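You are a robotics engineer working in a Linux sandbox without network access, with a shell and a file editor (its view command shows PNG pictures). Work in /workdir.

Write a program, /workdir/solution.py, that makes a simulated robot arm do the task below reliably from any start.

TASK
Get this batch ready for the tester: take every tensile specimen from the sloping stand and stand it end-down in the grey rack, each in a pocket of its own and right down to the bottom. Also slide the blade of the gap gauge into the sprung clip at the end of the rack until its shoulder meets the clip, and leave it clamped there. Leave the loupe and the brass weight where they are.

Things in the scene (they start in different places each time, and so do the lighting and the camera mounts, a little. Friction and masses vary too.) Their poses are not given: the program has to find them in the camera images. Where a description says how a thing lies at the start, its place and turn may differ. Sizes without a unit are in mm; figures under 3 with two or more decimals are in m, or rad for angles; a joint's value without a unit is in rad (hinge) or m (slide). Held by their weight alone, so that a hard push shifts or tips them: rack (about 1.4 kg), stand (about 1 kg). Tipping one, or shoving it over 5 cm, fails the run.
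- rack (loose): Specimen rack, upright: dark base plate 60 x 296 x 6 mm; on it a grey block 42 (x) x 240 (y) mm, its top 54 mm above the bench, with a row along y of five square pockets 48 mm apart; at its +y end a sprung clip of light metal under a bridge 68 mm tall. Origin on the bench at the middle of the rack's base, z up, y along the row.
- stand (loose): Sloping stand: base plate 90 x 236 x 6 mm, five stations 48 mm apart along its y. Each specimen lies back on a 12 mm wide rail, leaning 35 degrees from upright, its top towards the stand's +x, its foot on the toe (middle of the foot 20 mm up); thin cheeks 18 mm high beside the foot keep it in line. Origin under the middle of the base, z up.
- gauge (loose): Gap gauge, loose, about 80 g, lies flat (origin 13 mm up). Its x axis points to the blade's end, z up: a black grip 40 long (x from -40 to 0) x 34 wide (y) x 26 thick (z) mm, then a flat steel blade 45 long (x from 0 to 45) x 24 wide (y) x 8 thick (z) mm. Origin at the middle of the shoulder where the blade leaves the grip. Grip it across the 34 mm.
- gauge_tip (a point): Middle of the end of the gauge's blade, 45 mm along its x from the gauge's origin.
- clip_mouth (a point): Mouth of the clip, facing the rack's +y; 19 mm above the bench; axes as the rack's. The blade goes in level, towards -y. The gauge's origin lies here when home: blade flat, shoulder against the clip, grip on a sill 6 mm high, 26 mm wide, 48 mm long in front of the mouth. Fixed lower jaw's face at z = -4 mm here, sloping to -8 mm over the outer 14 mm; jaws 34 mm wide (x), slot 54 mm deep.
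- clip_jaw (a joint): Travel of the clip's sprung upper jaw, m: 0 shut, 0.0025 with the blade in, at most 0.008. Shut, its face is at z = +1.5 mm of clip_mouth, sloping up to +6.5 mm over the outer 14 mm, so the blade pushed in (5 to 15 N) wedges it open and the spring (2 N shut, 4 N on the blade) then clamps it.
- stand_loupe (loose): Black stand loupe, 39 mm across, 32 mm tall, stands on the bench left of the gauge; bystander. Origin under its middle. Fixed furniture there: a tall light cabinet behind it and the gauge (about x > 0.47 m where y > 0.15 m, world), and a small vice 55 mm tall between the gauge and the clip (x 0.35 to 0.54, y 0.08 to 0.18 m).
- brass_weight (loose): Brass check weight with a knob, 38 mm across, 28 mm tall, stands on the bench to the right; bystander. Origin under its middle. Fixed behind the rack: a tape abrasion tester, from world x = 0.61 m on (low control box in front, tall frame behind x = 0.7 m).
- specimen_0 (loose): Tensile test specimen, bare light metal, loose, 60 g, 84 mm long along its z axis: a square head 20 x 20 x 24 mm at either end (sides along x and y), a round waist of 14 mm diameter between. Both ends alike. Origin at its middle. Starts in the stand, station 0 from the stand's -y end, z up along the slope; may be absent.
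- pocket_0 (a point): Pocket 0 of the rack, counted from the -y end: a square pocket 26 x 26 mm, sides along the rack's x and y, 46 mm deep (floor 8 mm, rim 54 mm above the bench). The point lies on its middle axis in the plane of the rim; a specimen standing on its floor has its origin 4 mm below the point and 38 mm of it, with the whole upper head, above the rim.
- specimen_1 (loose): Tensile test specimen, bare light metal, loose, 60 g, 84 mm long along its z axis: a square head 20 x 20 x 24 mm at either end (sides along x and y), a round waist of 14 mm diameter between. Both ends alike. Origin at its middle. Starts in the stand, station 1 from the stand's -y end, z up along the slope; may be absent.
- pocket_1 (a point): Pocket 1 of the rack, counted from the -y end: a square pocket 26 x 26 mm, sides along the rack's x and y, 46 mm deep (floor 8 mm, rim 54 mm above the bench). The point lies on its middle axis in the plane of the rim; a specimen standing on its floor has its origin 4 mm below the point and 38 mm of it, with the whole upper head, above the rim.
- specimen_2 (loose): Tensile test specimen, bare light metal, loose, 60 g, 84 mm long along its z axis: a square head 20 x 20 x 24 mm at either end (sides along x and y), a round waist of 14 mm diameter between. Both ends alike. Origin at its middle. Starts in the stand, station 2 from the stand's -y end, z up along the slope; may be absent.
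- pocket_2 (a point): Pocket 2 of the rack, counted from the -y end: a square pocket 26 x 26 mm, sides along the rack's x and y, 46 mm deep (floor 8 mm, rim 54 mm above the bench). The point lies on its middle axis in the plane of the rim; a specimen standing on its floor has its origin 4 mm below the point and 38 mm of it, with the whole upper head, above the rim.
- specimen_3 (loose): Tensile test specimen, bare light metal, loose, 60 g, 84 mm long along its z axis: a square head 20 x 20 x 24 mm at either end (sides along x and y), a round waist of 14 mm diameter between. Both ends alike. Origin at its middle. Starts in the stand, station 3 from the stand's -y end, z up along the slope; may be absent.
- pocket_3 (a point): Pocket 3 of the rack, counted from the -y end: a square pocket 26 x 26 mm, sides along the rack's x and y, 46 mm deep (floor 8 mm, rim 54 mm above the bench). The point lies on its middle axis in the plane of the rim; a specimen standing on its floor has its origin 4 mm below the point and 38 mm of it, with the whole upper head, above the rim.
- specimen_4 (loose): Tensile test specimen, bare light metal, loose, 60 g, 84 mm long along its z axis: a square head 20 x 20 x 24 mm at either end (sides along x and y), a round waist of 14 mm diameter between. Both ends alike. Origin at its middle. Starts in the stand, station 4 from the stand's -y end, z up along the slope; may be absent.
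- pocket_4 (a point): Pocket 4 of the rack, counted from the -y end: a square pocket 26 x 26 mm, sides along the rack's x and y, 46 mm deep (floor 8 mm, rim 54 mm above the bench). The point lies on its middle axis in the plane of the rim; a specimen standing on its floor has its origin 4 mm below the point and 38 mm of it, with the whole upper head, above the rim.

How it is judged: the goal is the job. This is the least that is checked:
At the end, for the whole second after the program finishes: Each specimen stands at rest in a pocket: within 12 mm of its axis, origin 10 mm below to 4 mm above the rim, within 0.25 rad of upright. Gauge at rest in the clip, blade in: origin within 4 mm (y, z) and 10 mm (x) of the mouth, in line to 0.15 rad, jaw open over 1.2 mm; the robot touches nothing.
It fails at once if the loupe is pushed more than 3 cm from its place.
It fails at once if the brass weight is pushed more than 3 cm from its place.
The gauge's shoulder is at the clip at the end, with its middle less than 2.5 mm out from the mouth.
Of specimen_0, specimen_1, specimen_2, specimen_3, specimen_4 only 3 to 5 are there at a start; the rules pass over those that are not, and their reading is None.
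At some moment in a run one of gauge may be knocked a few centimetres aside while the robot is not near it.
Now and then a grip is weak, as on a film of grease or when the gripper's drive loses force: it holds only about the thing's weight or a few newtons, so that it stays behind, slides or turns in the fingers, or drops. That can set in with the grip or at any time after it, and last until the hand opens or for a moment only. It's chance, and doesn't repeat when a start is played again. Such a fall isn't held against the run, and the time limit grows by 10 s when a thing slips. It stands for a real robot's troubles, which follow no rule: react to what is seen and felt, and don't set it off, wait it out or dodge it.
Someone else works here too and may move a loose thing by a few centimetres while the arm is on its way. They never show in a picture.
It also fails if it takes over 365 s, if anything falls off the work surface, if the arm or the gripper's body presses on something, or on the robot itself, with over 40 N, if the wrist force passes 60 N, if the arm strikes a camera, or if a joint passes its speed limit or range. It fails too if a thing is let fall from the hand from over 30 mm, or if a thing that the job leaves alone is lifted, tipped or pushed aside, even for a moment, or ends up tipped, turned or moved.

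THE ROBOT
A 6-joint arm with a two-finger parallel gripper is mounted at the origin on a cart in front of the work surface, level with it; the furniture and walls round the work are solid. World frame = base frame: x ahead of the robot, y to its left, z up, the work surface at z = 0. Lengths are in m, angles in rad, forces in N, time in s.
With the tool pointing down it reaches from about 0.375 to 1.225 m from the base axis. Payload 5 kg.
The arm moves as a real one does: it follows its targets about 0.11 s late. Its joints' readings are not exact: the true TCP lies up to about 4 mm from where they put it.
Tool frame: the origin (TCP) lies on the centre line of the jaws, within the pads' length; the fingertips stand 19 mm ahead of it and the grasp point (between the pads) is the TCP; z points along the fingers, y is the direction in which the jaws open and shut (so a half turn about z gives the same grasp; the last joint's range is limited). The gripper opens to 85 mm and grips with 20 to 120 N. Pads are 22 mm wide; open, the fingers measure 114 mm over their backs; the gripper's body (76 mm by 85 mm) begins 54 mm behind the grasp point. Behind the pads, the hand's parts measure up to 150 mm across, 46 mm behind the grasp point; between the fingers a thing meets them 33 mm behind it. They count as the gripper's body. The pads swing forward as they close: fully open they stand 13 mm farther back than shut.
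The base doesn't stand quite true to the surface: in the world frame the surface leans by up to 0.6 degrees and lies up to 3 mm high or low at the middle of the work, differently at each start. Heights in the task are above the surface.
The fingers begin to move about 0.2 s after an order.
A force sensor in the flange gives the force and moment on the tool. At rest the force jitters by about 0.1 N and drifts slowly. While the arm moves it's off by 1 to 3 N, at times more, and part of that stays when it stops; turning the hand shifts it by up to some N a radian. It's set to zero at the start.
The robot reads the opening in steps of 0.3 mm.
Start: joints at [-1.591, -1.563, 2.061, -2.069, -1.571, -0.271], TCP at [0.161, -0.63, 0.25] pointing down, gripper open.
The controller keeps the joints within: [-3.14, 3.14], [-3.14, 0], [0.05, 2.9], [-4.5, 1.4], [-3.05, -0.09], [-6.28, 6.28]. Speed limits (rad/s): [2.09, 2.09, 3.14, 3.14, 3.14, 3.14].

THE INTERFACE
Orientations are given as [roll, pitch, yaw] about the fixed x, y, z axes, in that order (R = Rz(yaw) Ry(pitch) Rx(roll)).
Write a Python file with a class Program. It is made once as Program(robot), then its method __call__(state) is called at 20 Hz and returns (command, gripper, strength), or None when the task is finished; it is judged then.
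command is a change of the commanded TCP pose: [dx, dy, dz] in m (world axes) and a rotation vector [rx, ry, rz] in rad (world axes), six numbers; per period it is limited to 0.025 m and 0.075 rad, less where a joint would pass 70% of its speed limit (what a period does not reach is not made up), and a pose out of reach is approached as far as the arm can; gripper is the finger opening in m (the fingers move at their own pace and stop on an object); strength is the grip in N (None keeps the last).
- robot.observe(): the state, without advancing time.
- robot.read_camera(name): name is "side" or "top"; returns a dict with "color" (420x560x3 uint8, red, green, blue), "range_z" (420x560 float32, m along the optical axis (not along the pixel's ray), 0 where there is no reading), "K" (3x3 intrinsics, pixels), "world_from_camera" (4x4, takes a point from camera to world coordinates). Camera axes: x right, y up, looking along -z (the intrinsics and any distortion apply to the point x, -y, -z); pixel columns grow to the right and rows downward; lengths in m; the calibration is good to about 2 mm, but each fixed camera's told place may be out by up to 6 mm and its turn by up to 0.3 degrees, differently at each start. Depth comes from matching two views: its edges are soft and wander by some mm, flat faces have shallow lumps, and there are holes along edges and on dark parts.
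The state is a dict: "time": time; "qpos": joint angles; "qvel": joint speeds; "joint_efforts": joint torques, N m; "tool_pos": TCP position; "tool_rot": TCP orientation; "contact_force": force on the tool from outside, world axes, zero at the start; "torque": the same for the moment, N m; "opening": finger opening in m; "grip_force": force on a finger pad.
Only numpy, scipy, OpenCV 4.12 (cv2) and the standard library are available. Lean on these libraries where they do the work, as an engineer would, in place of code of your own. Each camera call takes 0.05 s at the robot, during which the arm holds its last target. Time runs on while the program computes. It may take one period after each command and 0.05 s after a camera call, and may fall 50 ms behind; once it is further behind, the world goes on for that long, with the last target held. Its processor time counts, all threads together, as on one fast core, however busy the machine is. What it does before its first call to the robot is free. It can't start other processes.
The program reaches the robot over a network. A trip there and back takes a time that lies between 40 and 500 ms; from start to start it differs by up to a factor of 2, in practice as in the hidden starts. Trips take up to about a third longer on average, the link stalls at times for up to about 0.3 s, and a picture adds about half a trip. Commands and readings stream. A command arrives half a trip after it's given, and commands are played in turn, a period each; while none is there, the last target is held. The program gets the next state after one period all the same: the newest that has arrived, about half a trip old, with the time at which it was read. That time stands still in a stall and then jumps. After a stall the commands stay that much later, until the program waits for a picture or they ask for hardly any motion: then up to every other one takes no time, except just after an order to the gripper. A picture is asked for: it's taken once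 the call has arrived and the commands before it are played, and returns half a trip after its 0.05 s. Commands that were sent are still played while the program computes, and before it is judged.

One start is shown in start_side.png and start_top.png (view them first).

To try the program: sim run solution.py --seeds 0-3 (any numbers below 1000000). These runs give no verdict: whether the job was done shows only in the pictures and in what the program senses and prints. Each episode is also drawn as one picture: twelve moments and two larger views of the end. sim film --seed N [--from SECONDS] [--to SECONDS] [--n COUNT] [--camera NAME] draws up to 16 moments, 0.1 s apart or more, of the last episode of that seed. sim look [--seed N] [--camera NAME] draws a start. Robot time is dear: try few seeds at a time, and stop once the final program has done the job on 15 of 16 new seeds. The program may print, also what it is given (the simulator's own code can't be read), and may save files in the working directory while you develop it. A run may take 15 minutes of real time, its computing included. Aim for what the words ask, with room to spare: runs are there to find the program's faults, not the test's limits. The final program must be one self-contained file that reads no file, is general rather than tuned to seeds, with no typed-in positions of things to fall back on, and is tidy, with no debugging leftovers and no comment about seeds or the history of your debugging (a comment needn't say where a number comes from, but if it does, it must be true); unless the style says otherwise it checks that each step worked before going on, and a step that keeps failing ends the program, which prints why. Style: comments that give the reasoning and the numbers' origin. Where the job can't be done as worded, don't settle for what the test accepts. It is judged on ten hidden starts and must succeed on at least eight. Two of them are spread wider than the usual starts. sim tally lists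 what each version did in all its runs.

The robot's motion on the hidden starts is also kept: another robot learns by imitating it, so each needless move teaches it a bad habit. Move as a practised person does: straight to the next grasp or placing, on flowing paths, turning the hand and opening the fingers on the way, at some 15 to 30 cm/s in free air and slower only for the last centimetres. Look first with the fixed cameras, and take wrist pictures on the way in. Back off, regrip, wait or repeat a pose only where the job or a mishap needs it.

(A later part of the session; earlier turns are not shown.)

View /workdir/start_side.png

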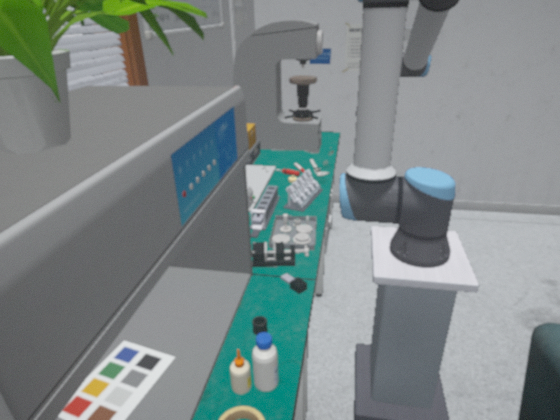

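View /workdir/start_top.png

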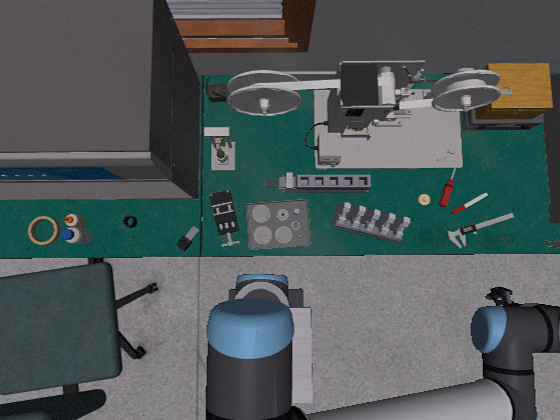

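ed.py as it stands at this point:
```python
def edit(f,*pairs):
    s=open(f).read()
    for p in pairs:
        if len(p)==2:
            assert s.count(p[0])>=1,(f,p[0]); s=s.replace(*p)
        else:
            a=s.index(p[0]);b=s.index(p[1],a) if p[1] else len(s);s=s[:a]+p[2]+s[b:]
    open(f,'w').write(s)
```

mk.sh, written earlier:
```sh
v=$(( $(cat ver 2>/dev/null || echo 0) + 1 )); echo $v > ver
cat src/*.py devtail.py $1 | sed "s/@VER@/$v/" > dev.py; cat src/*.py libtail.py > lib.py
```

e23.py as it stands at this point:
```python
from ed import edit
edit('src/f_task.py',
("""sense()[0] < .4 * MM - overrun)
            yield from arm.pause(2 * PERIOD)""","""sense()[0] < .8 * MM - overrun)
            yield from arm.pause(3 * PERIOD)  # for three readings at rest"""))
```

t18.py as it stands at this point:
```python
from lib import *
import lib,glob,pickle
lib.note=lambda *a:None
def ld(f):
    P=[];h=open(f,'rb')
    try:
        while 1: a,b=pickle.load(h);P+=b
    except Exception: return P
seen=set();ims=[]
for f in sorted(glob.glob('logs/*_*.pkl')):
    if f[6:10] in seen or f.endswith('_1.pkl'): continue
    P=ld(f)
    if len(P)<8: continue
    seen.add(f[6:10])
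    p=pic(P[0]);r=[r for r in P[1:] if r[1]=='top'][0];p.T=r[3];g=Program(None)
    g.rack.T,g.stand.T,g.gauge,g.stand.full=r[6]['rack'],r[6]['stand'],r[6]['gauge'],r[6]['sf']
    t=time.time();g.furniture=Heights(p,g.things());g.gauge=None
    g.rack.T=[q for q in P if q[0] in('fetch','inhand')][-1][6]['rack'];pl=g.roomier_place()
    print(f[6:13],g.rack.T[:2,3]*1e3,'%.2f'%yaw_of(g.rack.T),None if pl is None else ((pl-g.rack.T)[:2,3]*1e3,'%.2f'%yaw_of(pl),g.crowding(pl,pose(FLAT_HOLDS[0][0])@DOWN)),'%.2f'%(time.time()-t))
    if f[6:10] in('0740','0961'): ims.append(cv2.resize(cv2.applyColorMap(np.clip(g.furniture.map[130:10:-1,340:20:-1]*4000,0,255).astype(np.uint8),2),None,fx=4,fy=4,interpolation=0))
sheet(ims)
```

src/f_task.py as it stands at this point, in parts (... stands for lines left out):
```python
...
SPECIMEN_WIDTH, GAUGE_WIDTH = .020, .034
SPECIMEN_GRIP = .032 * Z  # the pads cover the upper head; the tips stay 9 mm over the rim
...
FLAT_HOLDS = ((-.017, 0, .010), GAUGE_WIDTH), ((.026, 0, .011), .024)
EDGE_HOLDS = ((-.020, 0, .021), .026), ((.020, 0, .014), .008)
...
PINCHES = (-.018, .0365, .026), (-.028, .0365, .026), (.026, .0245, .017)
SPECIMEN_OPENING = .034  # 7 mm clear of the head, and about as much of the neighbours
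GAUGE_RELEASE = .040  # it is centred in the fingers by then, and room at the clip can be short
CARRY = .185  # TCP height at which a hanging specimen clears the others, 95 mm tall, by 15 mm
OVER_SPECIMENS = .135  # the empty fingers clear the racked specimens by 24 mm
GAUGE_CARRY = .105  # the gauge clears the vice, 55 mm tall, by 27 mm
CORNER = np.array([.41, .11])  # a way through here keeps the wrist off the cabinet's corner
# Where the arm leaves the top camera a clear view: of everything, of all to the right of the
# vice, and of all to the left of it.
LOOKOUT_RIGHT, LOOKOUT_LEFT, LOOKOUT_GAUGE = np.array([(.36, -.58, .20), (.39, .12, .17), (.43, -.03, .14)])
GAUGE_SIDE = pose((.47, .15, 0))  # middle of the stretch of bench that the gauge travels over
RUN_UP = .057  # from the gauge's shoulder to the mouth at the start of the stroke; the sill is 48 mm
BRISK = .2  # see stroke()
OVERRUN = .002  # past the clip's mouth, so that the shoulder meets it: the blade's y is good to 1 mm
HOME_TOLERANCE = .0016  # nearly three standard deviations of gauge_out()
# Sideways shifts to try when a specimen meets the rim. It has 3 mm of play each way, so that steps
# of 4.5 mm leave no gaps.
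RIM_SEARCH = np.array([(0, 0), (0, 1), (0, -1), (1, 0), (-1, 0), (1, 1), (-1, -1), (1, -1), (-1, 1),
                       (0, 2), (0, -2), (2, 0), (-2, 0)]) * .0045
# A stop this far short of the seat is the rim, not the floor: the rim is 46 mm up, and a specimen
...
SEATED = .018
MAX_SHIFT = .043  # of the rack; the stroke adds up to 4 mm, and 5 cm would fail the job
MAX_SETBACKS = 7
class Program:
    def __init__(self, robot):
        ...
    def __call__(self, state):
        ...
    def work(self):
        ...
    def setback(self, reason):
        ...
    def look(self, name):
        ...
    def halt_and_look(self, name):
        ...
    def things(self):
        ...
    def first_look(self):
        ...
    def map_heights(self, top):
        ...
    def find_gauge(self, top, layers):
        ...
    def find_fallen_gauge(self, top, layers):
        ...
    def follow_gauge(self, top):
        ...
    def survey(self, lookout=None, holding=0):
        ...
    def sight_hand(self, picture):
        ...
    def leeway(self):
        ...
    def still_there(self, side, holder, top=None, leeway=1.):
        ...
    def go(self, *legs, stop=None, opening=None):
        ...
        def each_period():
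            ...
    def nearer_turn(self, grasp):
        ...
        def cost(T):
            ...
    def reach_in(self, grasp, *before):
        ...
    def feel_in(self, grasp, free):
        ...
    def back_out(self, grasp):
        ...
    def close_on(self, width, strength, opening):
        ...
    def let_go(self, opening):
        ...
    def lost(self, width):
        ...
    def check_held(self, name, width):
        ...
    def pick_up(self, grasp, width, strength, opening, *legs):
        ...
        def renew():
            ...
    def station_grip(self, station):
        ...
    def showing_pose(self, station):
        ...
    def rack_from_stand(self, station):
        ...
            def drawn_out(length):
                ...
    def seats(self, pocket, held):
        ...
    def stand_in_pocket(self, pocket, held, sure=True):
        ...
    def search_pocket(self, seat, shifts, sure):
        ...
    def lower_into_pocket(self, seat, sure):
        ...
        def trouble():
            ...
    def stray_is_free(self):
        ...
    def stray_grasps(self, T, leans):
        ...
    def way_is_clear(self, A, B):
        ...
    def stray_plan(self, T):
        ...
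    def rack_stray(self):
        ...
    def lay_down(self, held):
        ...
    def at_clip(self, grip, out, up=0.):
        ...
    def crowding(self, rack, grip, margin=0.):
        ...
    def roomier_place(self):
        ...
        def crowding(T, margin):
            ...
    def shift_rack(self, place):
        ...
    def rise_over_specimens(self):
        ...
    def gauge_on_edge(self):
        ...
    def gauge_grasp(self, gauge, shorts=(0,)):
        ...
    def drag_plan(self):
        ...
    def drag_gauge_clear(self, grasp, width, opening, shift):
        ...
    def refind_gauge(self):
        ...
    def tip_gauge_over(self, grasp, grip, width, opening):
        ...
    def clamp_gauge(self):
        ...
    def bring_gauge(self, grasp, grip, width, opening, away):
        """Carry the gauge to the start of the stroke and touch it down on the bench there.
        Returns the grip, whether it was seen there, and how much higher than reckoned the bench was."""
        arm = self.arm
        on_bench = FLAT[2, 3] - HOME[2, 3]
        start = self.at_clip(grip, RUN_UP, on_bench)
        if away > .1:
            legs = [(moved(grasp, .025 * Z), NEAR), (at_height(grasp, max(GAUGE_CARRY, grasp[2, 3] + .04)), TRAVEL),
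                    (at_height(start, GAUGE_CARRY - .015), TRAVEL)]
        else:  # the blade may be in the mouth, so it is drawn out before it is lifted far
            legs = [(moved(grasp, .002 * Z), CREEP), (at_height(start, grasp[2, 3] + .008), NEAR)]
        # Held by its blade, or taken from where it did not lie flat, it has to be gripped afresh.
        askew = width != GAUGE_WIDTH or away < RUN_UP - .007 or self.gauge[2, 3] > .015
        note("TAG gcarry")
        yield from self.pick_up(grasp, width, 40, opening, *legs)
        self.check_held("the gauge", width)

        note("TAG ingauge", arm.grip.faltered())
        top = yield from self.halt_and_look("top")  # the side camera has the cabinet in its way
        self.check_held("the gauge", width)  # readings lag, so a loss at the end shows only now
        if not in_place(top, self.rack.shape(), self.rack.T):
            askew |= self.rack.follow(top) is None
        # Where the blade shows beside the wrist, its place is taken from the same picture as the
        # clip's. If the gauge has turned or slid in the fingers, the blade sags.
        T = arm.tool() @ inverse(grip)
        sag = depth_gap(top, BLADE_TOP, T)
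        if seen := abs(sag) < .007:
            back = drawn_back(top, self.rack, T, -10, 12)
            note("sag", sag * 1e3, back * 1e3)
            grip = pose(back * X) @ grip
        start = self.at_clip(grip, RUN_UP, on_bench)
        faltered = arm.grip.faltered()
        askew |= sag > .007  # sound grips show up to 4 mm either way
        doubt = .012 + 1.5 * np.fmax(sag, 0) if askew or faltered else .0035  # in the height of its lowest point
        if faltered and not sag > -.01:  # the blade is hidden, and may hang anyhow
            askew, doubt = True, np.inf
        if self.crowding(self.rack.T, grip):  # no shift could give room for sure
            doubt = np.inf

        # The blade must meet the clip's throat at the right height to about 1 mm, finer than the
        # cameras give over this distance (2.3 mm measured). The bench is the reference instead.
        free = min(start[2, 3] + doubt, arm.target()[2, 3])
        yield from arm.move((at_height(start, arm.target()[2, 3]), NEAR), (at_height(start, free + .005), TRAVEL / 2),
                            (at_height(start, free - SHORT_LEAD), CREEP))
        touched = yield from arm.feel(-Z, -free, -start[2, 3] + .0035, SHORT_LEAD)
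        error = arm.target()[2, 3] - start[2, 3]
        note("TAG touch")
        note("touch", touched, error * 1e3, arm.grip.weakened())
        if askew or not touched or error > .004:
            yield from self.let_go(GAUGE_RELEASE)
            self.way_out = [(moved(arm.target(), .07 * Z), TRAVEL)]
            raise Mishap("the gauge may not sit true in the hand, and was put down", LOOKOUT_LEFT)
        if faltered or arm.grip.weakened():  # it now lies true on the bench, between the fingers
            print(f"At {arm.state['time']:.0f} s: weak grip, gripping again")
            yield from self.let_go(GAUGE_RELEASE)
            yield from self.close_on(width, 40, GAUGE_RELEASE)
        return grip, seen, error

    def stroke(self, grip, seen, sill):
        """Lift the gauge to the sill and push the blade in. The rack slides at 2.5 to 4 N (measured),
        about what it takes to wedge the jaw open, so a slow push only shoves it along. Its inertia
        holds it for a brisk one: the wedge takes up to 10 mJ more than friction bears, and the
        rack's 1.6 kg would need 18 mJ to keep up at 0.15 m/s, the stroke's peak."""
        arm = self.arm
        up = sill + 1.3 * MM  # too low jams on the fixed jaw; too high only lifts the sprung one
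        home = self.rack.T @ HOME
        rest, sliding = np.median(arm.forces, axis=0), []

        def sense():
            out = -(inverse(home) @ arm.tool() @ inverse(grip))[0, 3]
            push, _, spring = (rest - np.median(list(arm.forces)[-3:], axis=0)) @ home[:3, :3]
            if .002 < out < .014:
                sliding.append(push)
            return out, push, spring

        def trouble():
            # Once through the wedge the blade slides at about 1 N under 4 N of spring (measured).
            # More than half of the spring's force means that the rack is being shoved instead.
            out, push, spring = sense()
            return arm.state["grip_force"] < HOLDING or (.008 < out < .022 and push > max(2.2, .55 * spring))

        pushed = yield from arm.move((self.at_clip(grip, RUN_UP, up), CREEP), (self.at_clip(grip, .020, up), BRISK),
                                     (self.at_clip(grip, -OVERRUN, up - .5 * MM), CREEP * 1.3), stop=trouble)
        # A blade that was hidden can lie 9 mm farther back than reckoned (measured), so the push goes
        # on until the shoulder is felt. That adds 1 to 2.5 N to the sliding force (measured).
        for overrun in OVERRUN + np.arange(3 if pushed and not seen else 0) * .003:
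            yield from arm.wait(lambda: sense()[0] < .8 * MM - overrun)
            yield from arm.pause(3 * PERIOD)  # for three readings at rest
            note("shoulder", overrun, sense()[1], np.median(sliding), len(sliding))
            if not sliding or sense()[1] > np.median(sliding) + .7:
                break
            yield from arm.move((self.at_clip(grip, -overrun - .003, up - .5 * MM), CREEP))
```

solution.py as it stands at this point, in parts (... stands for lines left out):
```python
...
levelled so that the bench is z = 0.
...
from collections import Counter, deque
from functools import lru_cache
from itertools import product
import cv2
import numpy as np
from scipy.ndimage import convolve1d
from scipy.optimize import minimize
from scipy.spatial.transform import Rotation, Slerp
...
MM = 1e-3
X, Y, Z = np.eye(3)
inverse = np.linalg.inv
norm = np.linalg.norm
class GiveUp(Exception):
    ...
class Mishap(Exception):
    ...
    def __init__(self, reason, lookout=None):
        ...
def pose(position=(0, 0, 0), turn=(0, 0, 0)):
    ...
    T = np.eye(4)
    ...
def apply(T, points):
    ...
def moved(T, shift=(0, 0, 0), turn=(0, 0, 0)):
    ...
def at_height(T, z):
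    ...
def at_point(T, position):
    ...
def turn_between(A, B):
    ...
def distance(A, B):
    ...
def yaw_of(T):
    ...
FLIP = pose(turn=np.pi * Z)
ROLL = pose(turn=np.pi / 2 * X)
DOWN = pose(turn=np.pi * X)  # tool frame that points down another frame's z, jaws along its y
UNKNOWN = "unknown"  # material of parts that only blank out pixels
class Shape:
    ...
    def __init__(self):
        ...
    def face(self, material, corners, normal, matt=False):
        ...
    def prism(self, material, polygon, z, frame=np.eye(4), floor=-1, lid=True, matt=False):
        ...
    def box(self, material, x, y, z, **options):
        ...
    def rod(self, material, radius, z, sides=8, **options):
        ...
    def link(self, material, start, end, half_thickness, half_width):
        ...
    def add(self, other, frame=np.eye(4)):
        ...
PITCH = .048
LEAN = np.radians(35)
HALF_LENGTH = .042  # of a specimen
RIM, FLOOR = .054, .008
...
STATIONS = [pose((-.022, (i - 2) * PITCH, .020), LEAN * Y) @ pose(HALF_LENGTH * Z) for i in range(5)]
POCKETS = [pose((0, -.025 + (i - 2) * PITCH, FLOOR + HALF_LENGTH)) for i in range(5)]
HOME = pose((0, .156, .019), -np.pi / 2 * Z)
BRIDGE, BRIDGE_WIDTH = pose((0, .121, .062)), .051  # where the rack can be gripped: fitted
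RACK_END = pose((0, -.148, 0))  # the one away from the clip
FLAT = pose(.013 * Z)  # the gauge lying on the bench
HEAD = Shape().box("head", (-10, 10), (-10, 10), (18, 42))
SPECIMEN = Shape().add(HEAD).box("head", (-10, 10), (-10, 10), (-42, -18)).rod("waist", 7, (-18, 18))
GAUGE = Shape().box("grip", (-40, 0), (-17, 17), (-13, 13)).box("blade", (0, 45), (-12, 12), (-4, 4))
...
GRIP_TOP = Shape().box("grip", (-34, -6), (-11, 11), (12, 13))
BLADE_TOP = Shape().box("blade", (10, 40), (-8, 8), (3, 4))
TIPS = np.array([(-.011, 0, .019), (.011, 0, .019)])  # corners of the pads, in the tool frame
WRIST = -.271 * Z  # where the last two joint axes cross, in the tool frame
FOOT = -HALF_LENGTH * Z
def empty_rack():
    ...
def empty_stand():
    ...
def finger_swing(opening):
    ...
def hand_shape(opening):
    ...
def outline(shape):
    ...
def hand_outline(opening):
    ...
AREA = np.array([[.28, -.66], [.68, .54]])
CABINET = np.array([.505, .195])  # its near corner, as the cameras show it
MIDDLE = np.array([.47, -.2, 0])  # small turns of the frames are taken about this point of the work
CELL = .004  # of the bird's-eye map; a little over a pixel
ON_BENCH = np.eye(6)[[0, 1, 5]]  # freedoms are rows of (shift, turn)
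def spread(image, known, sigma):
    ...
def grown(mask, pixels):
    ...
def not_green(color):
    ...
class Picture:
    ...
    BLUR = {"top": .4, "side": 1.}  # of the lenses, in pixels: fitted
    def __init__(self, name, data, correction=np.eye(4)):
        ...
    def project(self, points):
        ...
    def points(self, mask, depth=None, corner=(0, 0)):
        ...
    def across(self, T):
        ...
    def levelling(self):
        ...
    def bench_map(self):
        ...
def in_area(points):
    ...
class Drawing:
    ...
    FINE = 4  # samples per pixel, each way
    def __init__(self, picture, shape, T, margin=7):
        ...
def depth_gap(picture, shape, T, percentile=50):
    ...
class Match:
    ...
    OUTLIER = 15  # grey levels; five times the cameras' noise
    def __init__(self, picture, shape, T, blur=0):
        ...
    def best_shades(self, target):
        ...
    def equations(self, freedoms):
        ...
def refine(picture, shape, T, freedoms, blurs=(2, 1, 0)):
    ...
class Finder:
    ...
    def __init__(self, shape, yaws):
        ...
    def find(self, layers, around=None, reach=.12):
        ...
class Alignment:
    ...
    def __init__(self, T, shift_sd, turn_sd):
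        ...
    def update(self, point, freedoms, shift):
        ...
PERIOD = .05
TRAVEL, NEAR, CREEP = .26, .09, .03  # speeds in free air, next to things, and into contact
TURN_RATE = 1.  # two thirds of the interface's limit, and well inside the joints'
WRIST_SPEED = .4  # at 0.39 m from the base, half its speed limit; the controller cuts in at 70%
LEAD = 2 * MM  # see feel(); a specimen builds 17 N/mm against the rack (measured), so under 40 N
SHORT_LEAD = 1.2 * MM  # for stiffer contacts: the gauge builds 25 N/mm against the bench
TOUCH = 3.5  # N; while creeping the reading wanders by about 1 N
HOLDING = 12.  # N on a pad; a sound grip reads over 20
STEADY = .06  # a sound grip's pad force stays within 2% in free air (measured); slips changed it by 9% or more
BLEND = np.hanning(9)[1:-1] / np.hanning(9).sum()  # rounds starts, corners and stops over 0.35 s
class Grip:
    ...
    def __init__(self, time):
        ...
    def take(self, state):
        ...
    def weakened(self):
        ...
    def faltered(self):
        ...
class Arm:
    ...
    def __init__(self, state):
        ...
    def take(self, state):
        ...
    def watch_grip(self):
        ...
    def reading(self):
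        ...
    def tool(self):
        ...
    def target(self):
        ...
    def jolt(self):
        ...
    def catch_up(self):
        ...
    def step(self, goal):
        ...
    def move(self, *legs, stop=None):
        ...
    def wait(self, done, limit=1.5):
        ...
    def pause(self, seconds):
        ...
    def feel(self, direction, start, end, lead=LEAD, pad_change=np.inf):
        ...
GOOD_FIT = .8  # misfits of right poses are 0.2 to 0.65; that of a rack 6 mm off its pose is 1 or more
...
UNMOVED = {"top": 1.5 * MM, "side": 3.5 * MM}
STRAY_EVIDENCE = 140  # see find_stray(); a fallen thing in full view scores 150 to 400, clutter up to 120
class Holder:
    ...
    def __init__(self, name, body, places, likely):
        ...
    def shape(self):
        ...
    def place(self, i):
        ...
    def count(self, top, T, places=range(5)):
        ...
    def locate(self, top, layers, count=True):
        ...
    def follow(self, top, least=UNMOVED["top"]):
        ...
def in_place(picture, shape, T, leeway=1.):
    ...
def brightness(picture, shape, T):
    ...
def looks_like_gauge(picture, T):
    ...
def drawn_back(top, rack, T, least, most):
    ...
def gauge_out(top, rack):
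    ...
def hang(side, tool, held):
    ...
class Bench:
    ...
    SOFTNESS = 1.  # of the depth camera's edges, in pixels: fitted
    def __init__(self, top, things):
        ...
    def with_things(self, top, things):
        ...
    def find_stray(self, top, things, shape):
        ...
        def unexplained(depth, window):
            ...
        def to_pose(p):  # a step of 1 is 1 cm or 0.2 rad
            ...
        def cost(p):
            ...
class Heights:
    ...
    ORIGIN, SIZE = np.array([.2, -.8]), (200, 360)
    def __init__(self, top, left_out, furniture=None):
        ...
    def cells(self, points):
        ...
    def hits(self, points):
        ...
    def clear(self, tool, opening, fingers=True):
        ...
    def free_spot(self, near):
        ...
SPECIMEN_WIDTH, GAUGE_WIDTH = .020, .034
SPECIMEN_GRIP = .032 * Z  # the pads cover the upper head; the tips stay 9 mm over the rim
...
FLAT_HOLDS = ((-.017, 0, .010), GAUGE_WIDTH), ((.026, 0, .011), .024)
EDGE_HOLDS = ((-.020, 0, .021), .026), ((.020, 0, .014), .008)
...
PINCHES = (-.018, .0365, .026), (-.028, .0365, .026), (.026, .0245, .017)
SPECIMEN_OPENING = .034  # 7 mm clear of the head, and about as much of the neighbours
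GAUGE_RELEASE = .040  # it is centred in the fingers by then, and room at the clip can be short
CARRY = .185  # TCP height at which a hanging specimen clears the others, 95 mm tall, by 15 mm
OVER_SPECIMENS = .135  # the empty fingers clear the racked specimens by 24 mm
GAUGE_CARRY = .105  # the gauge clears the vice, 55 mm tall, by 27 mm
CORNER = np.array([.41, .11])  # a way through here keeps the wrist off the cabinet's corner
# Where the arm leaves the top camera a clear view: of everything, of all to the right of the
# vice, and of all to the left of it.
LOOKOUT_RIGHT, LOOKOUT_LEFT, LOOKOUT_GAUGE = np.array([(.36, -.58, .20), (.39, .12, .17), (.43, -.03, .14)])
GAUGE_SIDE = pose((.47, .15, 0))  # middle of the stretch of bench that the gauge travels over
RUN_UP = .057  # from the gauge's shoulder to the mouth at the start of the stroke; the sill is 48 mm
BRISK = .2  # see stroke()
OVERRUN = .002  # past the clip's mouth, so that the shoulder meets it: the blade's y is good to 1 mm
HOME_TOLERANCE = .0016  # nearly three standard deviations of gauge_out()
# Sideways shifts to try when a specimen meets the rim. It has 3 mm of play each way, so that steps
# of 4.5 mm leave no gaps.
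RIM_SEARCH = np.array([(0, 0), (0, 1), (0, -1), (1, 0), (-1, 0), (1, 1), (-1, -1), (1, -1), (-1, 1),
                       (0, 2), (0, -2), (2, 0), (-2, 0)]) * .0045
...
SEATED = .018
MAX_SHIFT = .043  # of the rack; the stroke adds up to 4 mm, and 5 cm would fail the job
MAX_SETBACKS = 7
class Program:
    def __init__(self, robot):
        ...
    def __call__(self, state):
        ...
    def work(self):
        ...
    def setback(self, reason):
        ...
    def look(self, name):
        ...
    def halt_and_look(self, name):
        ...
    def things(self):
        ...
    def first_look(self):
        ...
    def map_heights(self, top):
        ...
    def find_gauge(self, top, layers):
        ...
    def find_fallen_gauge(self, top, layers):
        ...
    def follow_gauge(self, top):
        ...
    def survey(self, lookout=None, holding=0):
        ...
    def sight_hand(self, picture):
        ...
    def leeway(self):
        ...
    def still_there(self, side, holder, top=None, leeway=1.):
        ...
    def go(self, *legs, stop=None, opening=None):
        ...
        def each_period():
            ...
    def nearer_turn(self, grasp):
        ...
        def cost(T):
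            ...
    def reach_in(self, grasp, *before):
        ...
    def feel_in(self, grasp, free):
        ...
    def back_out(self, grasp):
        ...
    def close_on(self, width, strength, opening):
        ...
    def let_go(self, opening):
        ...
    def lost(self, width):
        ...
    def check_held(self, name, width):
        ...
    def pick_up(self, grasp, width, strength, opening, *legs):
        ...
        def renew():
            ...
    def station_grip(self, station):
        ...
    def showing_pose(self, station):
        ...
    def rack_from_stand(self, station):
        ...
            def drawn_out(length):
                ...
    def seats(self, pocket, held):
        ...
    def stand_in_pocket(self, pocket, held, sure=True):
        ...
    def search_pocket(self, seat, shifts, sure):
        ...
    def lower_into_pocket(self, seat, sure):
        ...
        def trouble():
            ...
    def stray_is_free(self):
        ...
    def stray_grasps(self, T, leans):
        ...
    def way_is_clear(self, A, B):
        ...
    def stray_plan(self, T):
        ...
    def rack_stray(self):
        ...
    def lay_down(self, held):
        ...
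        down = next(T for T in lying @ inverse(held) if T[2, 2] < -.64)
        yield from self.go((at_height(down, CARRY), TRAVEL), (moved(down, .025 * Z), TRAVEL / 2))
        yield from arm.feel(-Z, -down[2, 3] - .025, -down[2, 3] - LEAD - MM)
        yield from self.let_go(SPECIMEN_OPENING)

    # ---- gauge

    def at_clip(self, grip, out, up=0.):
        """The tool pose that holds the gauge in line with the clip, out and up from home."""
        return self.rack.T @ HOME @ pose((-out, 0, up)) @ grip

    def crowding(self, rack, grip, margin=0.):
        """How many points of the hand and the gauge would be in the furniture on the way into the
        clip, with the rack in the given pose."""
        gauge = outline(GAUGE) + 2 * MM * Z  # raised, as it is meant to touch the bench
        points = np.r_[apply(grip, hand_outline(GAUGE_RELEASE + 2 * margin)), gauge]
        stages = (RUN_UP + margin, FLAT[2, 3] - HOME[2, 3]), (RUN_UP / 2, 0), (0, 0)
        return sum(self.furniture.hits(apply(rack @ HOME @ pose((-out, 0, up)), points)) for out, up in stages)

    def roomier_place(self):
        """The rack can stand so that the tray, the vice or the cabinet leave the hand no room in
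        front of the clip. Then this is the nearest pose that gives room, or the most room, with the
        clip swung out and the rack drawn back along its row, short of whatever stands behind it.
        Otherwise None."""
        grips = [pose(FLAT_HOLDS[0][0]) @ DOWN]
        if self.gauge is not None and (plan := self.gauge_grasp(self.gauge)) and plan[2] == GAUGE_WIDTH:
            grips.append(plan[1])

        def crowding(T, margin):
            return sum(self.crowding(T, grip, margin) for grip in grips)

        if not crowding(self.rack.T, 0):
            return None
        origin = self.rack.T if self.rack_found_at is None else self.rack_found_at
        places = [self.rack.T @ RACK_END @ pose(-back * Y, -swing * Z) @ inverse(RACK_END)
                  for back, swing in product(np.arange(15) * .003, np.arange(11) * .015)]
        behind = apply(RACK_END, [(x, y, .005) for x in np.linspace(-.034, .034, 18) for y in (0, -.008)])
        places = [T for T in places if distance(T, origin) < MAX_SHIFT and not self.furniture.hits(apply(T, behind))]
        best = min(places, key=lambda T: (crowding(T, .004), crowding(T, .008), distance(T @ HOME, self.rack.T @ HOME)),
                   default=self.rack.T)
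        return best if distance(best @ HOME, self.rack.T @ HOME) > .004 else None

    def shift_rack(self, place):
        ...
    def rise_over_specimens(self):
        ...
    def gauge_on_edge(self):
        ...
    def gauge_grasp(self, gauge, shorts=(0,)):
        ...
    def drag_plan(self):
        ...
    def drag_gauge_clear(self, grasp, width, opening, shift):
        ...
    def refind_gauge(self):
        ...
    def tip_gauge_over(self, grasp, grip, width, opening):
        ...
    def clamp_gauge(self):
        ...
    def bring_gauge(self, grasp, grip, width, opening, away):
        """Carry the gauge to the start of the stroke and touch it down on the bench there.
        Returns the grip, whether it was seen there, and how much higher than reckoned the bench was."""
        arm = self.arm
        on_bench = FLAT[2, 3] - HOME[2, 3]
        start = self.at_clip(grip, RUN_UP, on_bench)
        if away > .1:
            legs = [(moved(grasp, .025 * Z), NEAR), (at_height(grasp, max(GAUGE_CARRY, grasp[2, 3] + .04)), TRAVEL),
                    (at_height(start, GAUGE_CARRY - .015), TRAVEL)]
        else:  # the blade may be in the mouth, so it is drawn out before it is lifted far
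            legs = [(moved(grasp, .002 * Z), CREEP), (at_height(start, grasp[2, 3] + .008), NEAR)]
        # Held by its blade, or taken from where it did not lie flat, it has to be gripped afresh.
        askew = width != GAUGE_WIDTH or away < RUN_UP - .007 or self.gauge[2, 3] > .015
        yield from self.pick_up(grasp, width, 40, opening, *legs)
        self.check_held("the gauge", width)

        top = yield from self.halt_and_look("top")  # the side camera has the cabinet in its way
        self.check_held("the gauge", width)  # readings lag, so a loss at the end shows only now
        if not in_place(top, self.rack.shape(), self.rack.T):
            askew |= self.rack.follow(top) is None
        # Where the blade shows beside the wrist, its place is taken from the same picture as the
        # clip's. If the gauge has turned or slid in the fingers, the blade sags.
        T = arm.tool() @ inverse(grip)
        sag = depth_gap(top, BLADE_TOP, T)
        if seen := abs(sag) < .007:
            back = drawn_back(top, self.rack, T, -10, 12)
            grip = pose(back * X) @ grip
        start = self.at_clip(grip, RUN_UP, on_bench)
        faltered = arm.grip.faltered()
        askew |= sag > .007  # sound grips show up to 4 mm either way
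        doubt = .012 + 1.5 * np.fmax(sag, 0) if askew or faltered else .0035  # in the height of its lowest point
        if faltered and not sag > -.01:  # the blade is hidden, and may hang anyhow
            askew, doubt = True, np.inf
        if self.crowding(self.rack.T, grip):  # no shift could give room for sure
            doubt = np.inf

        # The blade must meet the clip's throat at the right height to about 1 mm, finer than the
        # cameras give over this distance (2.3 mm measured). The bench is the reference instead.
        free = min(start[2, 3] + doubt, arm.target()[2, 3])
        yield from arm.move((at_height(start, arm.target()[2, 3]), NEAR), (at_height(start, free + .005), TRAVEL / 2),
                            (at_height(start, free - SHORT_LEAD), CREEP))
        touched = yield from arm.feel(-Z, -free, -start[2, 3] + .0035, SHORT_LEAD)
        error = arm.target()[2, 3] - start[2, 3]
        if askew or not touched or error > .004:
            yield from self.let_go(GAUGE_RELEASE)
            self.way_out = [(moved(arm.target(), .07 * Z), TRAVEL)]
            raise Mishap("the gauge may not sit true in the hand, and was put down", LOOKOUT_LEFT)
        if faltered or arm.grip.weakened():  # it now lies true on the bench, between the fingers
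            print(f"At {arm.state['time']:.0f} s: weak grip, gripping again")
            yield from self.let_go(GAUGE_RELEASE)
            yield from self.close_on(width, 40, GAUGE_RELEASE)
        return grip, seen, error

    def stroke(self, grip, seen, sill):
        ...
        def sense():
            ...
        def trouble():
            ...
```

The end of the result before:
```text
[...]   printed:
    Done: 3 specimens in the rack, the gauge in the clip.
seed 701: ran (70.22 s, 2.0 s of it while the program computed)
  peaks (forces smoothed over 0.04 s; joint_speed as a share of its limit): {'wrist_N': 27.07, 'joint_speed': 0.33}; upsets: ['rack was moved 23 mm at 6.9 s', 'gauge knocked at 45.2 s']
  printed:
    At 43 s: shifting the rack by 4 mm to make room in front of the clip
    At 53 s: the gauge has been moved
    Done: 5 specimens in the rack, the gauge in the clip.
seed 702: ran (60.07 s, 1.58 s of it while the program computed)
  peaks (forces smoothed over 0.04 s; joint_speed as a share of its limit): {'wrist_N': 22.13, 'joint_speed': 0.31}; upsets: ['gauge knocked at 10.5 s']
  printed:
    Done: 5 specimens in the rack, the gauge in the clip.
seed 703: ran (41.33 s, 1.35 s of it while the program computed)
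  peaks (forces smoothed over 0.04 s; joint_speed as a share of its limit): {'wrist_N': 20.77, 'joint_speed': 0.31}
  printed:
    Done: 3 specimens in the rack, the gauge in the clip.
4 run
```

```bash
cd /workdir && export OMP_NUM_THREADS=1 && sim run solution.py --seeds 704-707 2>&1 | cut -c1-220 | grep -v drawn
```

```text
seed 704: ran (66.6 s, 1.85 s of it while the program computed)
  peaks (forces smoothed over 0.04 s; joint_speed as a share of its limit): {'wrist_N': 22.2, 'joint_speed': 0.31}; upsets: ['rack was moved 15 mm at 6.8 s', 'gauge knocked at 32.5 s']
  printed:
    At 54 s: weak grip, gripping again
    Done: 5 specimens in the rack, the gauge in the clip.
seed 705: ran (58.33 s, 1.83 s of it while the program computed)
  peaks (forces smoothed over 0.04 s; joint_speed as a share of its limit): {'wrist_N': 18.64, 'joint_speed': 0.32}; upsets: ['rack was moved 32 mm at 3.2 s', 'gauge knocked at 35.4 s']
  printed:
    At 16 s: the specimen's foot is 24 mm off in the hand
    At 37 s: weak grip, gripping again
    Done: 4 specimens in the rack, the gauge in the clip.
seed 706: ran (62.48 s, 1.51 s of it while the program computed)
  peaks (forces smoothed over 0.04 s; joint_speed as a share of its limit): {'wrist_N': 20.21, 'joint_speed': 0.31}; upsets: ['gauge knocked at 34.0 s']
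  printed:
    At 40 s: weak grip, gripping again
    Done: 5 specimens in the rack, the gauge in the clip.
seed 707: ran (56.91 s, 1.69 s of it while the program computed)
  peaks (forces smoothed over 0.04 s; joint_speed as a share of its limit): {'wrist_N': 24.45, 'joint_speed': 0.32}; upsets: ['gauge knocked at 54.2 s']
  printed:
    Done: 5 specimens in the rack, the gauge in the clip.
4 run
```

```bash
cd /workdir && export OMP_NUM_THREADS=1 && sim run solution.py --seeds 708-711 2>&1 | cut -c1-220 | grep -v drawn
```

```text
seed 708: ran (57.83 s, 1.68 s of it while the program computed)
  peaks (forces smoothed over 0.04 s; joint_speed as a share of its limit): {'wrist_N': 22.27, 'joint_speed': 0.39}; upsets: ['gauge knocked at 21.7 s']
  printed:
    At 13 s: weak grip, gripping again
    At 30 s: weak grip, gripping again
    Done: 5 specimens in the rack, the gauge in the clip.
seed 709: ran (53.13 s, 1.82 s of it while the program computed)
  peaks (forces smoothed over 0.04 s; joint_speed as a share of its limit): {'wrist_N': 24.37, 'joint_speed': 0.44}; upsets: ['rack was moved 29 mm at 5.0 s', 'gauge knocked at 50.3 s']
  printed:
    At 28 s: shifting the rack by 5 mm to make room in front of the clip
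    Done: 3 specimens in the rack, the gauge in the clip.
seed 710: ran (53.9 s, 1.56 s of it while the program computed)
  peaks (forces smoothed over 0.04 s; joint_speed as a share of its limit): {'wrist_N': 21.65, 'joint_speed': 0.31}; upsets: ['gauge knocked at 32.4 s']
  printed:
    At 26 s: weak grip, gripping again
    At 36 s: the gauge has been moved
    Done: 3 specimens in the rack, the gauge in the clip.
seed 711: ran (47.86 s, 1.88 s of it while the program computed)
  peaks (forces smoothed over 0.04 s; joint_speed as a share of its limit): {'wrist_N': 17.32, 'joint_speed': 0.48}; upsets: ['rack was moved 17 mm at 2.8 s']
  printed:
    At 26 s: shifting the rack by 4 mm to make room in front of the clip
    Done: 3 specimens in the rack, the gauge in the clip.
4 run
```

```bash
cd /workdir && export OMP_NUM_THREADS=1 && cp solution.py solution_v_700.bak && cat > e28.py <<'E'
from ed import edit
edit('src/f_task.py',
("    def at_clip(self, grip, out, up=0.):","    def roomier_place(self):",
'''    def at_clip(self, grip, out, up=0., aside=0.):
        """The tool pose that holds the gauge square to the clip: out, up and aside from home."""
        return self.rack.T @ HOME @ pose((-out, aside, up)) @ grip

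    def crowding(self, rack, grip, margin=0., aside=0.):
        """How many points of the hand and the gauge would be in the furniture on the way into the
        clip, with the rack in the given pose and the gauge first touched down `aside`."""
        gauge = outline(GAUGE) + 2 * MM * Z  # raised, as it is meant to touch the bench
        points = np.r_[apply(grip, hand_outline(GAUGE_RELEASE + 2 * margin)), gauge]
        stages = (-RUN_UP - margin, aside, BELOW_SILL), (-RUN_UP - margin, 0, 0), (-RUN_UP / 2, 0, 0), (0, 0, 0)
        return sum(self.furniture.hits(apply(rack @ HOME @ pose(stage), points)) for stage in stages)

    def sidestep(self, grip):
        """How far out of line to touch the gauge down, away from the tray and the vice."""
        return min(np.arange(4) * .004, key=lambda aside: self.crowding(self.rack.T, grip, .004, aside))

'''),
("        if not crowding(self.rack.T, 0):\n","        if not any(self.crowding(self.rack.T, grip, aside=self.sidestep(grip)) for grip in grips):\n"),
("""        on_bench = FLAT[2, 3] - HOME[2, 3]
        start = self.at_clip(grip, RUN_UP, on_bench)
""","""        start = self.at_clip(grip, RUN_UP, BELOW_SILL, self.sidestep(grip))
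"""),
("""        start = self.at_clip(grip, RUN_UP, on_bench)
""","""        aside = self.sidestep(grip)
        note("aside", aside)
        start = self.at_clip(grip, RUN_UP, BELOW_SILL, aside)
"""),
("if self.crowding(self.rack.T, grip):  # no","if self.crowding(self.rack.T, grip, aside=aside):  # no"),
("BRISK = .2 ","BELOW_SILL = FLAT[2, 3] - HOME[2, 3]  # of the gauge on the bench\nBRISK = .2 "))
E
python3 e28.py; sh mk.sh; sed -i "s/,'%.2f'%(time.time()-t))/,g.sidestep(pose(FLAT_HOLDS[0][0])@DOWN),'%.2f'%(time.time()-t))/" t18.py; python3 t18.py; sim run dev.py --seeds 709,711 2>&1 | cut -c1-200
```

```text
0436_10 [ 574.9 -220.5] 0.06 None 0.0 0.05
0740_23 [ 536.  -335.5] 0.04 (array([  9.4, -11.9]), '-0.02', 0) 0.012 0.13
0961_20 [ 550.6 -117.2] 0.01 (array([  6.9, -24.1]), '-0.04', 0) 0.012 0.13
1461_33 [ 541.5 -254.6] 0.06 None 0.012 0.03
1738_30 [ 534.7 -286.4] -0.03 None 0.0 0.03
1757_28 [ 542.5 -264.9] 0.00 None 0.0 0.03
1797_28 [ 569.5 -334.9] 0.04 None 0.0 0.03
2580_18 [ 547.4 -186.8] -0.02 None 0.0 0.03
3105_25 [547.9 -98.1] 0.01 (array([ 13.5, -39.5]), '-0.08', 0) 0.012 0.13
3413_8. [ 554.  -164.6] 0.06 None 0.0 0.03
3597_18 [ 560.6 -311.1] -0.01 None 0.0 0.04
4195_5. [ 561.1 -272.2] -0.06 None 0.0 0.03
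4498_23 [ 525.4 -355.2] 0.04 (array([ 13.9, -15.1]), '-0.05', 0) 0.012 0.13
4791_7. [ 544.8 -260.9] -0.04 None 0.0 0.04
5061_9. [ 571.  -201.6] -0.07 None 0.0 0.03
5548_8. [ 560.6 -220.9] 0.06 None 0.0 0.04
5816_3. [ 560.3 -184.3] 0.05 None 0.0 0.03
6515_31 [ 554.8 -319.1] 0.01 None 0.0 0.04
6934_5. [ 549.1 -242.6] 0.04 None 0.008 0.04
7717_5. [ 551.6 -230.4] -0.05 None 0.0 0.04
8079_5. [ 549.2 -178.3] -0.06 None 0.0 0.04
8563_3. [ 555.9 -229.9] -0.02 None 0.0 0.04
9228_10 [ 556.7 -156.9] -0.07 None 0.0 0.04
9305_3. [ 563.7 -315.4] -0.07 None 0.0 0.04
9745_9. [ 556.1 -240.2] -0.02 None 0.0 0.04
9831_3. [ 551.3 -300.5] -0.04 None 0.0 0.04
seed 709: ran (53.28 s, 2.05 s of it while the program computed)
  peaks (forces smoothed over 0.04 s; joint_speed as a share of its limit): {'wrist_N': 24.29, 'joint_speed': 0.44}; upsets: ['rack was moved 29 mm at 5.1 s', 'gauge knocked at 50.4 s']
  printed:
    /workdir/logs/r9634_37.pkl
    0.3 locate stand [ 405.97 -379.14] -0.165 0.215 1.000 {0, 2, 3}
    0.3 locate rack [ 543.34 -311.16] -0.058 0.143 1.000 set()
    0.3 gauge [391.21 294.59] 0.420 0.200 1.000 -0.574
    8.3 locate rack [ 519.01 -326.28] -0.058 0.162 0.742 set()
    At 28 s: shifting the rack by 5 mm to make room in front of the clip
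    35.7 locate rack [ 522.86 -329.4 ] -0.084 0.201 1.000 {0, 1, 2}
    35.7 gauge grasp 0 0.034 -1.000 0.048
    42.9 aside 0.000
    44.9 touch True 0.756 False
    46.7 shoulder 0.002 1.045 1.129 6
    47.6 shoulder 0.005 0.875 1.129 6
    48.4 shoulder 0.008 2.152 1.129 6
    51.4 locate rack [ 522.58 -332.35] -0.085 0.317 1.000 {0, 1, 2}
    51.4 locate stand [ 406.6  -379.02] -0.166 0.197 1.000 set()
    51.4 gauge out -0.500 -1.060
    Done: 3 specimens in the rack, the gauge in the clip.
seed 711: ran (51.85 s, 2.14 s of it while the program computed)
  peaks (forces smoothed over 0.04 s; joint_speed as a share of its limit): {'wrist_N': 19.78, 'joint_speed': 0.48}; upsets: ['rack was moved 17 mm at 2.9 s']
  printed:
    /workdir/logs/r4054_37.pkl
    0.2 locate stand [ 411.05 -331.74] -0.252 0.253 1.000 {0, 2, 4}
    0.2 locate rack [ 551.52 -269.77] 0.016 0.304 1.000 set()
    0.2 gauge [375.58 337.29] 0.520 0.209 1.000 1.766
    3.8 locate rack [ 542.99 -284.63] 0.018 0.310 1.000 set()
    At 6 s: weak grip, gripping again
    At 8 s: weak grip, gripping again
    At 30 s: shifting the rack by 4 mm to make room in front of the clip
    36.9 locate rack [ 547.34 -284.66] -0.011 0.301 1.000 {0, 1, 2}
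    36.9 gauge grasp 0 0.034 -1.000 0.048
    44.0 sag 1.563 6.200
    44.0 aside 0.000
    45.8 touch True 1.310 False
    50.0 locate rack [ 547.38 -286.27] -0.014 0.369 1.000 {0, 1, 2}
    50.0 locate stand [ 411.76 -331.97] -0.254 0.227 1.000 set()
    50.0 gauge out 0.100 0.218
    Done: 3 specimens in the rack, the gauge in the clip.
seed 709 drawn, picture: /workdir/pics/film_121_709.png
seed 711 drawn, picture: /workdir/pics/film_121_711.png
2 run
```

```bash
cd /workdir && export OMP_NUM_THREADS=1 && cat > e29.py <<'E'
from ed import edit
edit('src/f_task.py',
("""with the rack in the given pose and the gauge first touched down `aside`.""","""with the rack in the given pose and the stroke begun `aside`."""),
("""        stages = (-RUN_UP - margin, aside, BELOW_SILL), (-RUN_UP - margin, 0, 0), (-RUN_UP / 2, 0, 0), (0, 0, 0)
""","""        stages = *np.linspace((-RUN_UP - margin, aside, BELOW_SILL), (-WEDGED, 0, 0), 3), (0, 0, 0)
"""),
("""        \"\"\"How far out of line to touch the gauge down, away from the tray and the vice.\"\"\"
        return min(np.arange(4) * .004,""","""        \"\"\"How far out of line to begin the stroke, away from the tray and the vice. Of up to 9 mm,
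        4 mm are left at the wedge, where the jaws stand 5 mm beyond the blade on either side.\"\"\"
        return min(np.arange(4) * .003,"""),
("BRISK = .2 ","WEDGED = .020  # the same when the blade is well through the wedge, which it meets at about 35 mm\nBRISK = .2 "),
("BELOW_SILL = FLAT[2, 3] - HOME[2, 3]  # of the gauge on the bench\n",""),
("OVERRUN = .002 ","BELOW_SILL = FLAT[2, 3] - HOME[2, 3]  # height of the gauge on the bench, from its height at home\nOVERRUN = .002 "),
("Returns the grip, whether it was seen there, and how much higher than reckoned the bench was.","Returns the grip, whether it was seen, the sidestep, and how much too high the bench was felt."),
("return grip, seen, error","return grip, seen, aside, error"),
("def stroke(self, grip, seen, sill):","def stroke(self, grip, seen, aside, sill):"),
("""(self.at_clip(grip, RUN_UP, up), CREEP), (self.at_clip(grip, .020, up), BRISK),
""","""(self.at_clip(grip, RUN_UP, up, aside), CREEP),
                                     (self.at_clip(grip, WEDGED, up), BRISK),
"""))
E
python3 e29.py; sh mk.sh;  python3 t18.py | grep -v "None 0.0 "; grep -n -A5 "^RUN_UP" src/f_task.py
```

```text
0740_23 [ 536.  -335.5] 0.04 (array([  9.4, -11.9]), '-0.02', 0) 0.009000000000000001 0.15
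0961_20 [ 550.6 -117.2] 0.01 (array([  6.9, -24.1]), '-0.04', 0) 0.009000000000000001 0.15
1461_33 [ 541.5 -254.6] 0.06 None 0.009000000000000001 0.04
3105_25 [547.9 -98.1] 0.01 (array([ 13.5, -39.5]), '-0.08', 0) 0.006 0.16
4054_37 [ 543.  -284.6] 0.02 (array([4.4, 0. ]), '-0.01', 0) 0.009000000000000001 0.16
4498_23 [ 525.4 -355.2] 0.04 (array([ 13.9, -15.1]), '-0.05', 0) 0.009000000000000001 0.15
6934_5. [ 549.1 -242.6] 0.04 (array([ 4.6, -2.9]), '0.01', 0) 0.009000000000000001 0.14
9634_37 [ 519.  -326.3] -0.06 (array([ 6.6, -0.5]), '-0.10', 0) 0.009000000000000001 0.15
23:RUN_UP = .057  # from the gauge's shoulder to the mouth at the start of the stroke; the sill is 48 mm
24-WEDGED = .020  # the same when the blade is well through the wedge, which it meets at about 35 mm
25-BRISK = .2  # see stroke()
26-BELOW_SILL = FLAT[2, 3] - HOME[2, 3]  # height of the gauge on the bench, from its height at home
27-OVERRUN = .002  # past the clip's mouth, so that the shoulder meets it: the blade's y is good to 1 mm
28-HOME_TOLERANCE = .0016  # nearly three standard deviations of gauge_out()
```

```bash
cd /workdir && export OMP_NUM_THREADS=1 && cat > e30.py <<'E'
from ed import edit
edit('src/f_task.py',
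("""        stages = *np.linspace((-RUN_UP - margin, aside, BELOW_SILL), (-WEDGED, 0, 0), 3), (0, 0, 0)
""","""        stages = ((-RUN_UP - margin, aside, BELOW_SILL), (-(RUN_UP + WEDGED) / 2, aside / 2, 0),
                  (-WEDGED, 0, 0), (0, 0, 0))
"""))
E
python3 e30.py; sh mk.sh;  python3 t18.py | grep -v "None 0.0 "; cat > t33.py <<'E'
from lib import *
import lib
lib.note=lambda *a:None
for id in '4054_37','9634_37','0740_23','4498_23':
    L,P=load(id)
    p=pic(P[0]);r=[r for r in P[1:] if r[1]=='top'][0];p.T=r[3];g=Program(None)
    g.rack.T,g.stand.T,g.gauge,g.stand.full=r[6]['rack'],r[6]['stand'],r[6]['gauge'],r[6]['sf']
    F=Heights(p,g.things());rack=[q for q in P if q[0] in('fetch','inhand')][-1][6]['rack']
    pts=apply(pose(FLAT_HOLDS[0][0])@DOWN,hand_outline(.04));print(id)
    for st in (-.057,.009,-.006),(-.0385,.0045,0),(-.02,0,0),(0,0,0):
        q=apply(rack@HOME@pose(st),pts);d=F.map[F.cells(q)]-q[:,2]+MM;k=d.argmax();print('  ',st,(d>0).sum(),q[k]*1e3,d[k]*1e3)
E
python3 t33.py
```

```text
0740_23 [ 536.  -335.5] 0.04 (array([  9.4, -11.9]), '-0.02', 0) 0.009000000000000001 0.15
0961_20 [ 550.6 -117.2] 0.01 (array([  6.9, -24.1]), '-0.04', 0) 0.009000000000000001 0.15
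1461_33 [ 541.5 -254.6] 0.06 None 0.009000000000000001 0.04
3105_25 [547.9 -98.1] 0.01 (array([ 13.5, -39.5]), '-0.08', 0) 0.009000000000000001 0.16
4054_37 [ 543.  -284.6] 0.02 (array([4.4, 0. ]), '-0.01', 0) 0.009000000000000001 0.15
4498_23 [ 525.4 -355.2] 0.04 (array([ 13.9, -15.1]), '-0.05', 0) 0.009000000000000001 0.16
6934_5. [ 549.1 -242.6] 0.04 None 0.009000000000000001 0.04
9634_37 [ 519.  -326.3] -0.06 (array([ 6.6, -0.5]), '-0.10', 0) 0.006 0.15
4054_37
   (-0.057, 0.009, -0.006) 0 [575.7 -43.    6. ] -4.999999999999995
   (-0.0385, 0.0045, 0) 0 [571.5 -61.6  12. ] -10.999999999999993
   (-0.02, 0, 0) 1 [511.5 -88.2  12. ] 0.09779253602027871
   (0, 0, 0) 0 [ 511.7 -101.2   12. ] -0.5747704431414606
9634_37
   (-0.057, 0.009, -0.006) 0 [570.  -87.8   6. ] -4.999999999999993
   (-0.0385, 0.0045, 0) 0 [ 507.2 -124.8   12. ] -0.8339752107858642
   (-0.02, 0, 0) 3 [ 501.6 -143.    12. ] 3.696000143885614
   (0, 0, 0) 1 [ 501.8 -141.    12. ] 3.696000143885614
0740_23
   (-0.057, 0.009, -0.006) 25 [507.5 -95.5   6. ] 4.348000399768351
   (-0.0385, 0.0045, 0) 6 [ 503.8 -114.1   12. ] 3.6960001438856107
   (-0.02, 0, 0) 5 [ 500.  -132.8   12. ] 3.6960001438856107
   (0, 0, 0) 0 [ 556.8 -150.6   12. ] -10.999999999999996
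4498_23
   (-0.057, 0.009, -0.006) 49 [ 497.3 -115.1    6. ] 20.39200149476528
   (-0.0385, 0.0045, 0) 31 [ 493.5 -133.8   12. ] 19.740002170205116
   (-0.02, 0, 0) 10 [ 497.7 -152.1   12. ] 3.696000143885612
   (0, 0, 0) 0 [ 546.4 -170.3   12. ] -10.999999999999993
```

```bash
cd /workdir && export OMP_NUM_THREADS=1 && cat > e31.py <<'E'
from ed import edit
edit('src/f_task.py',
("""aside / 2, 0),
                  (-WEDGED, 0, 0), (0, 0, 0))""","""aside / 2, MM),
                  (-WEDGED, 0, MM), (0, 0, MM))  # as in stroke()"""))
E
python3 e31.py; sh mk.sh;  python3 t18.py | grep -v "None 0.0 "; sim run dev.py --seeds 711,701 2>&1 | cut -c1-200
```

```text
0740_23 [ 536.  -335.5] 0.04 (array([  9.4, -11.9]), '-0.02', 0) 0.009000000000000001 0.15
0961_20 [ 550.6 -117.2] 0.01 (array([  6.9, -24.1]), '-0.04', 0) 0.009000000000000001 0.16
1461_33 [ 541.5 -254.6] 0.06 None 0.009000000000000001 0.04
3105_25 [547.9 -98.1] 0.01 (array([ 13.5, -39.5]), '-0.08', 0) 0.009000000000000001 0.16
4054_37 [ 543.  -284.6] 0.02 None 0.009000000000000001 0.04
4498_23 [ 525.4 -355.2] 0.04 (array([ 13.9, -15.1]), '-0.05', 0) 0.009000000000000001 0.16
6934_5. [ 549.1 -242.6] 0.04 None 0.009000000000000001 0.04
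9634_37 [ 519.  -326.3] -0.06 (array([ 4.4, -0.3]), '-0.09', 0) 0.006 0.15
seed 711: ran (42.68 s, 1.64 s of it while the program computed)
  peaks (forces smoothed over 0.04 s; joint_speed as a share of its limit): {'wrist_N': 17.58, 'joint_speed': 0.31}; upsets: ['rack was moved 17 mm at 2.8 s']
  printed:
    /workdir/logs/r4054_40.pkl
    0.2 locate stand [ 411.05 -331.74] -0.252 0.253 1.000 {0, 2, 4}
    0.2 locate rack [ 551.52 -269.77] 0.016 0.304 1.000 set()
    0.2 gauge [375.58 337.29] 0.520 0.209 1.000 1.766
    3.7 locate rack [ 542.97 -284.64] 0.018 0.311 1.000 set()
    26.5 gauge grasp 0 0.034 -1.000 0.048
    35.0 sag -0.586 5.500
    35.0 aside 0.009
    36.8 touch True 1.394 False
    40.9 locate rack [ 542.84 -285.6 ] 0.018 0.398 1.000 {0, 1, 2}
    40.9 locate stand [ 411.78 -332.08] -0.254 0.228 1.000 set()
    40.9 gauge out 0.400 -0.531
    Done: 3 specimens in the rack, the gauge in the clip.
seed 701: stopped at 67.86 s: the force at the wrist passed 60 N (67.86 s, 1.72 s of it while the program computed)
  peaks (forces smoothed over 0.04 s; joint_speed as a share of its limit): {'wrist_N': 62.5, 'joint_speed': 0.31}; upsets: ['rack was moved 23 mm at 6.8 s', 'gauge knocked at 45.2 s']
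  printed:
    /workdir/logs/r8804_40.pkl
    0.2 locate stand [ 422.02 -319.76] -0.185 0.236 1.000 {0, 1, 2, 3, 4}
    0.2 locate rack [ 567.07 -178.27] 0.082 0.237 1.000 set()
    0.2 gauge [408.25 338.2 ] 0.109 0.176 1.000 2.128
    7.9 locate rack [ 546.17 -185.49] 0.079 0.297 0.609 set()
    At 14 s: weak grip, gripping again
    45.0 gauge grasp 0 0.034 -1.000 0.048
    At 48 s: the gauge has been moved
    50.4 gauge [383.94 371.54] 0.452 0.190 1.000 1.463
    50.4 gauge grasp 0 0.034 -1.000 0.048
    At 55 s: weak grip, gripping again
    59.5 sag 2.291 1.900
    59.5 aside 0.009
    61.5 touch True 0.715 False
    65.0 locate rack [ 546.11 -185.9 ] 0.079 0.392 1.000 {0, 1, 2, 3, 4}
    65.0 locate stand [ 421.97 -319.86] -0.188 0.192 1.000 set()
    65.0 gauge out 3.500 -0.328
    At 65 s: the gauge is not home in the clip
    65.0 gauge grasp 0 0.034 -0.971 0.041
seed 701 drawn, picture: /workdir/pics/film_123_701.png
seed 711 drawn, picture: /workdir/pics/film_123_711.png
2 run
```

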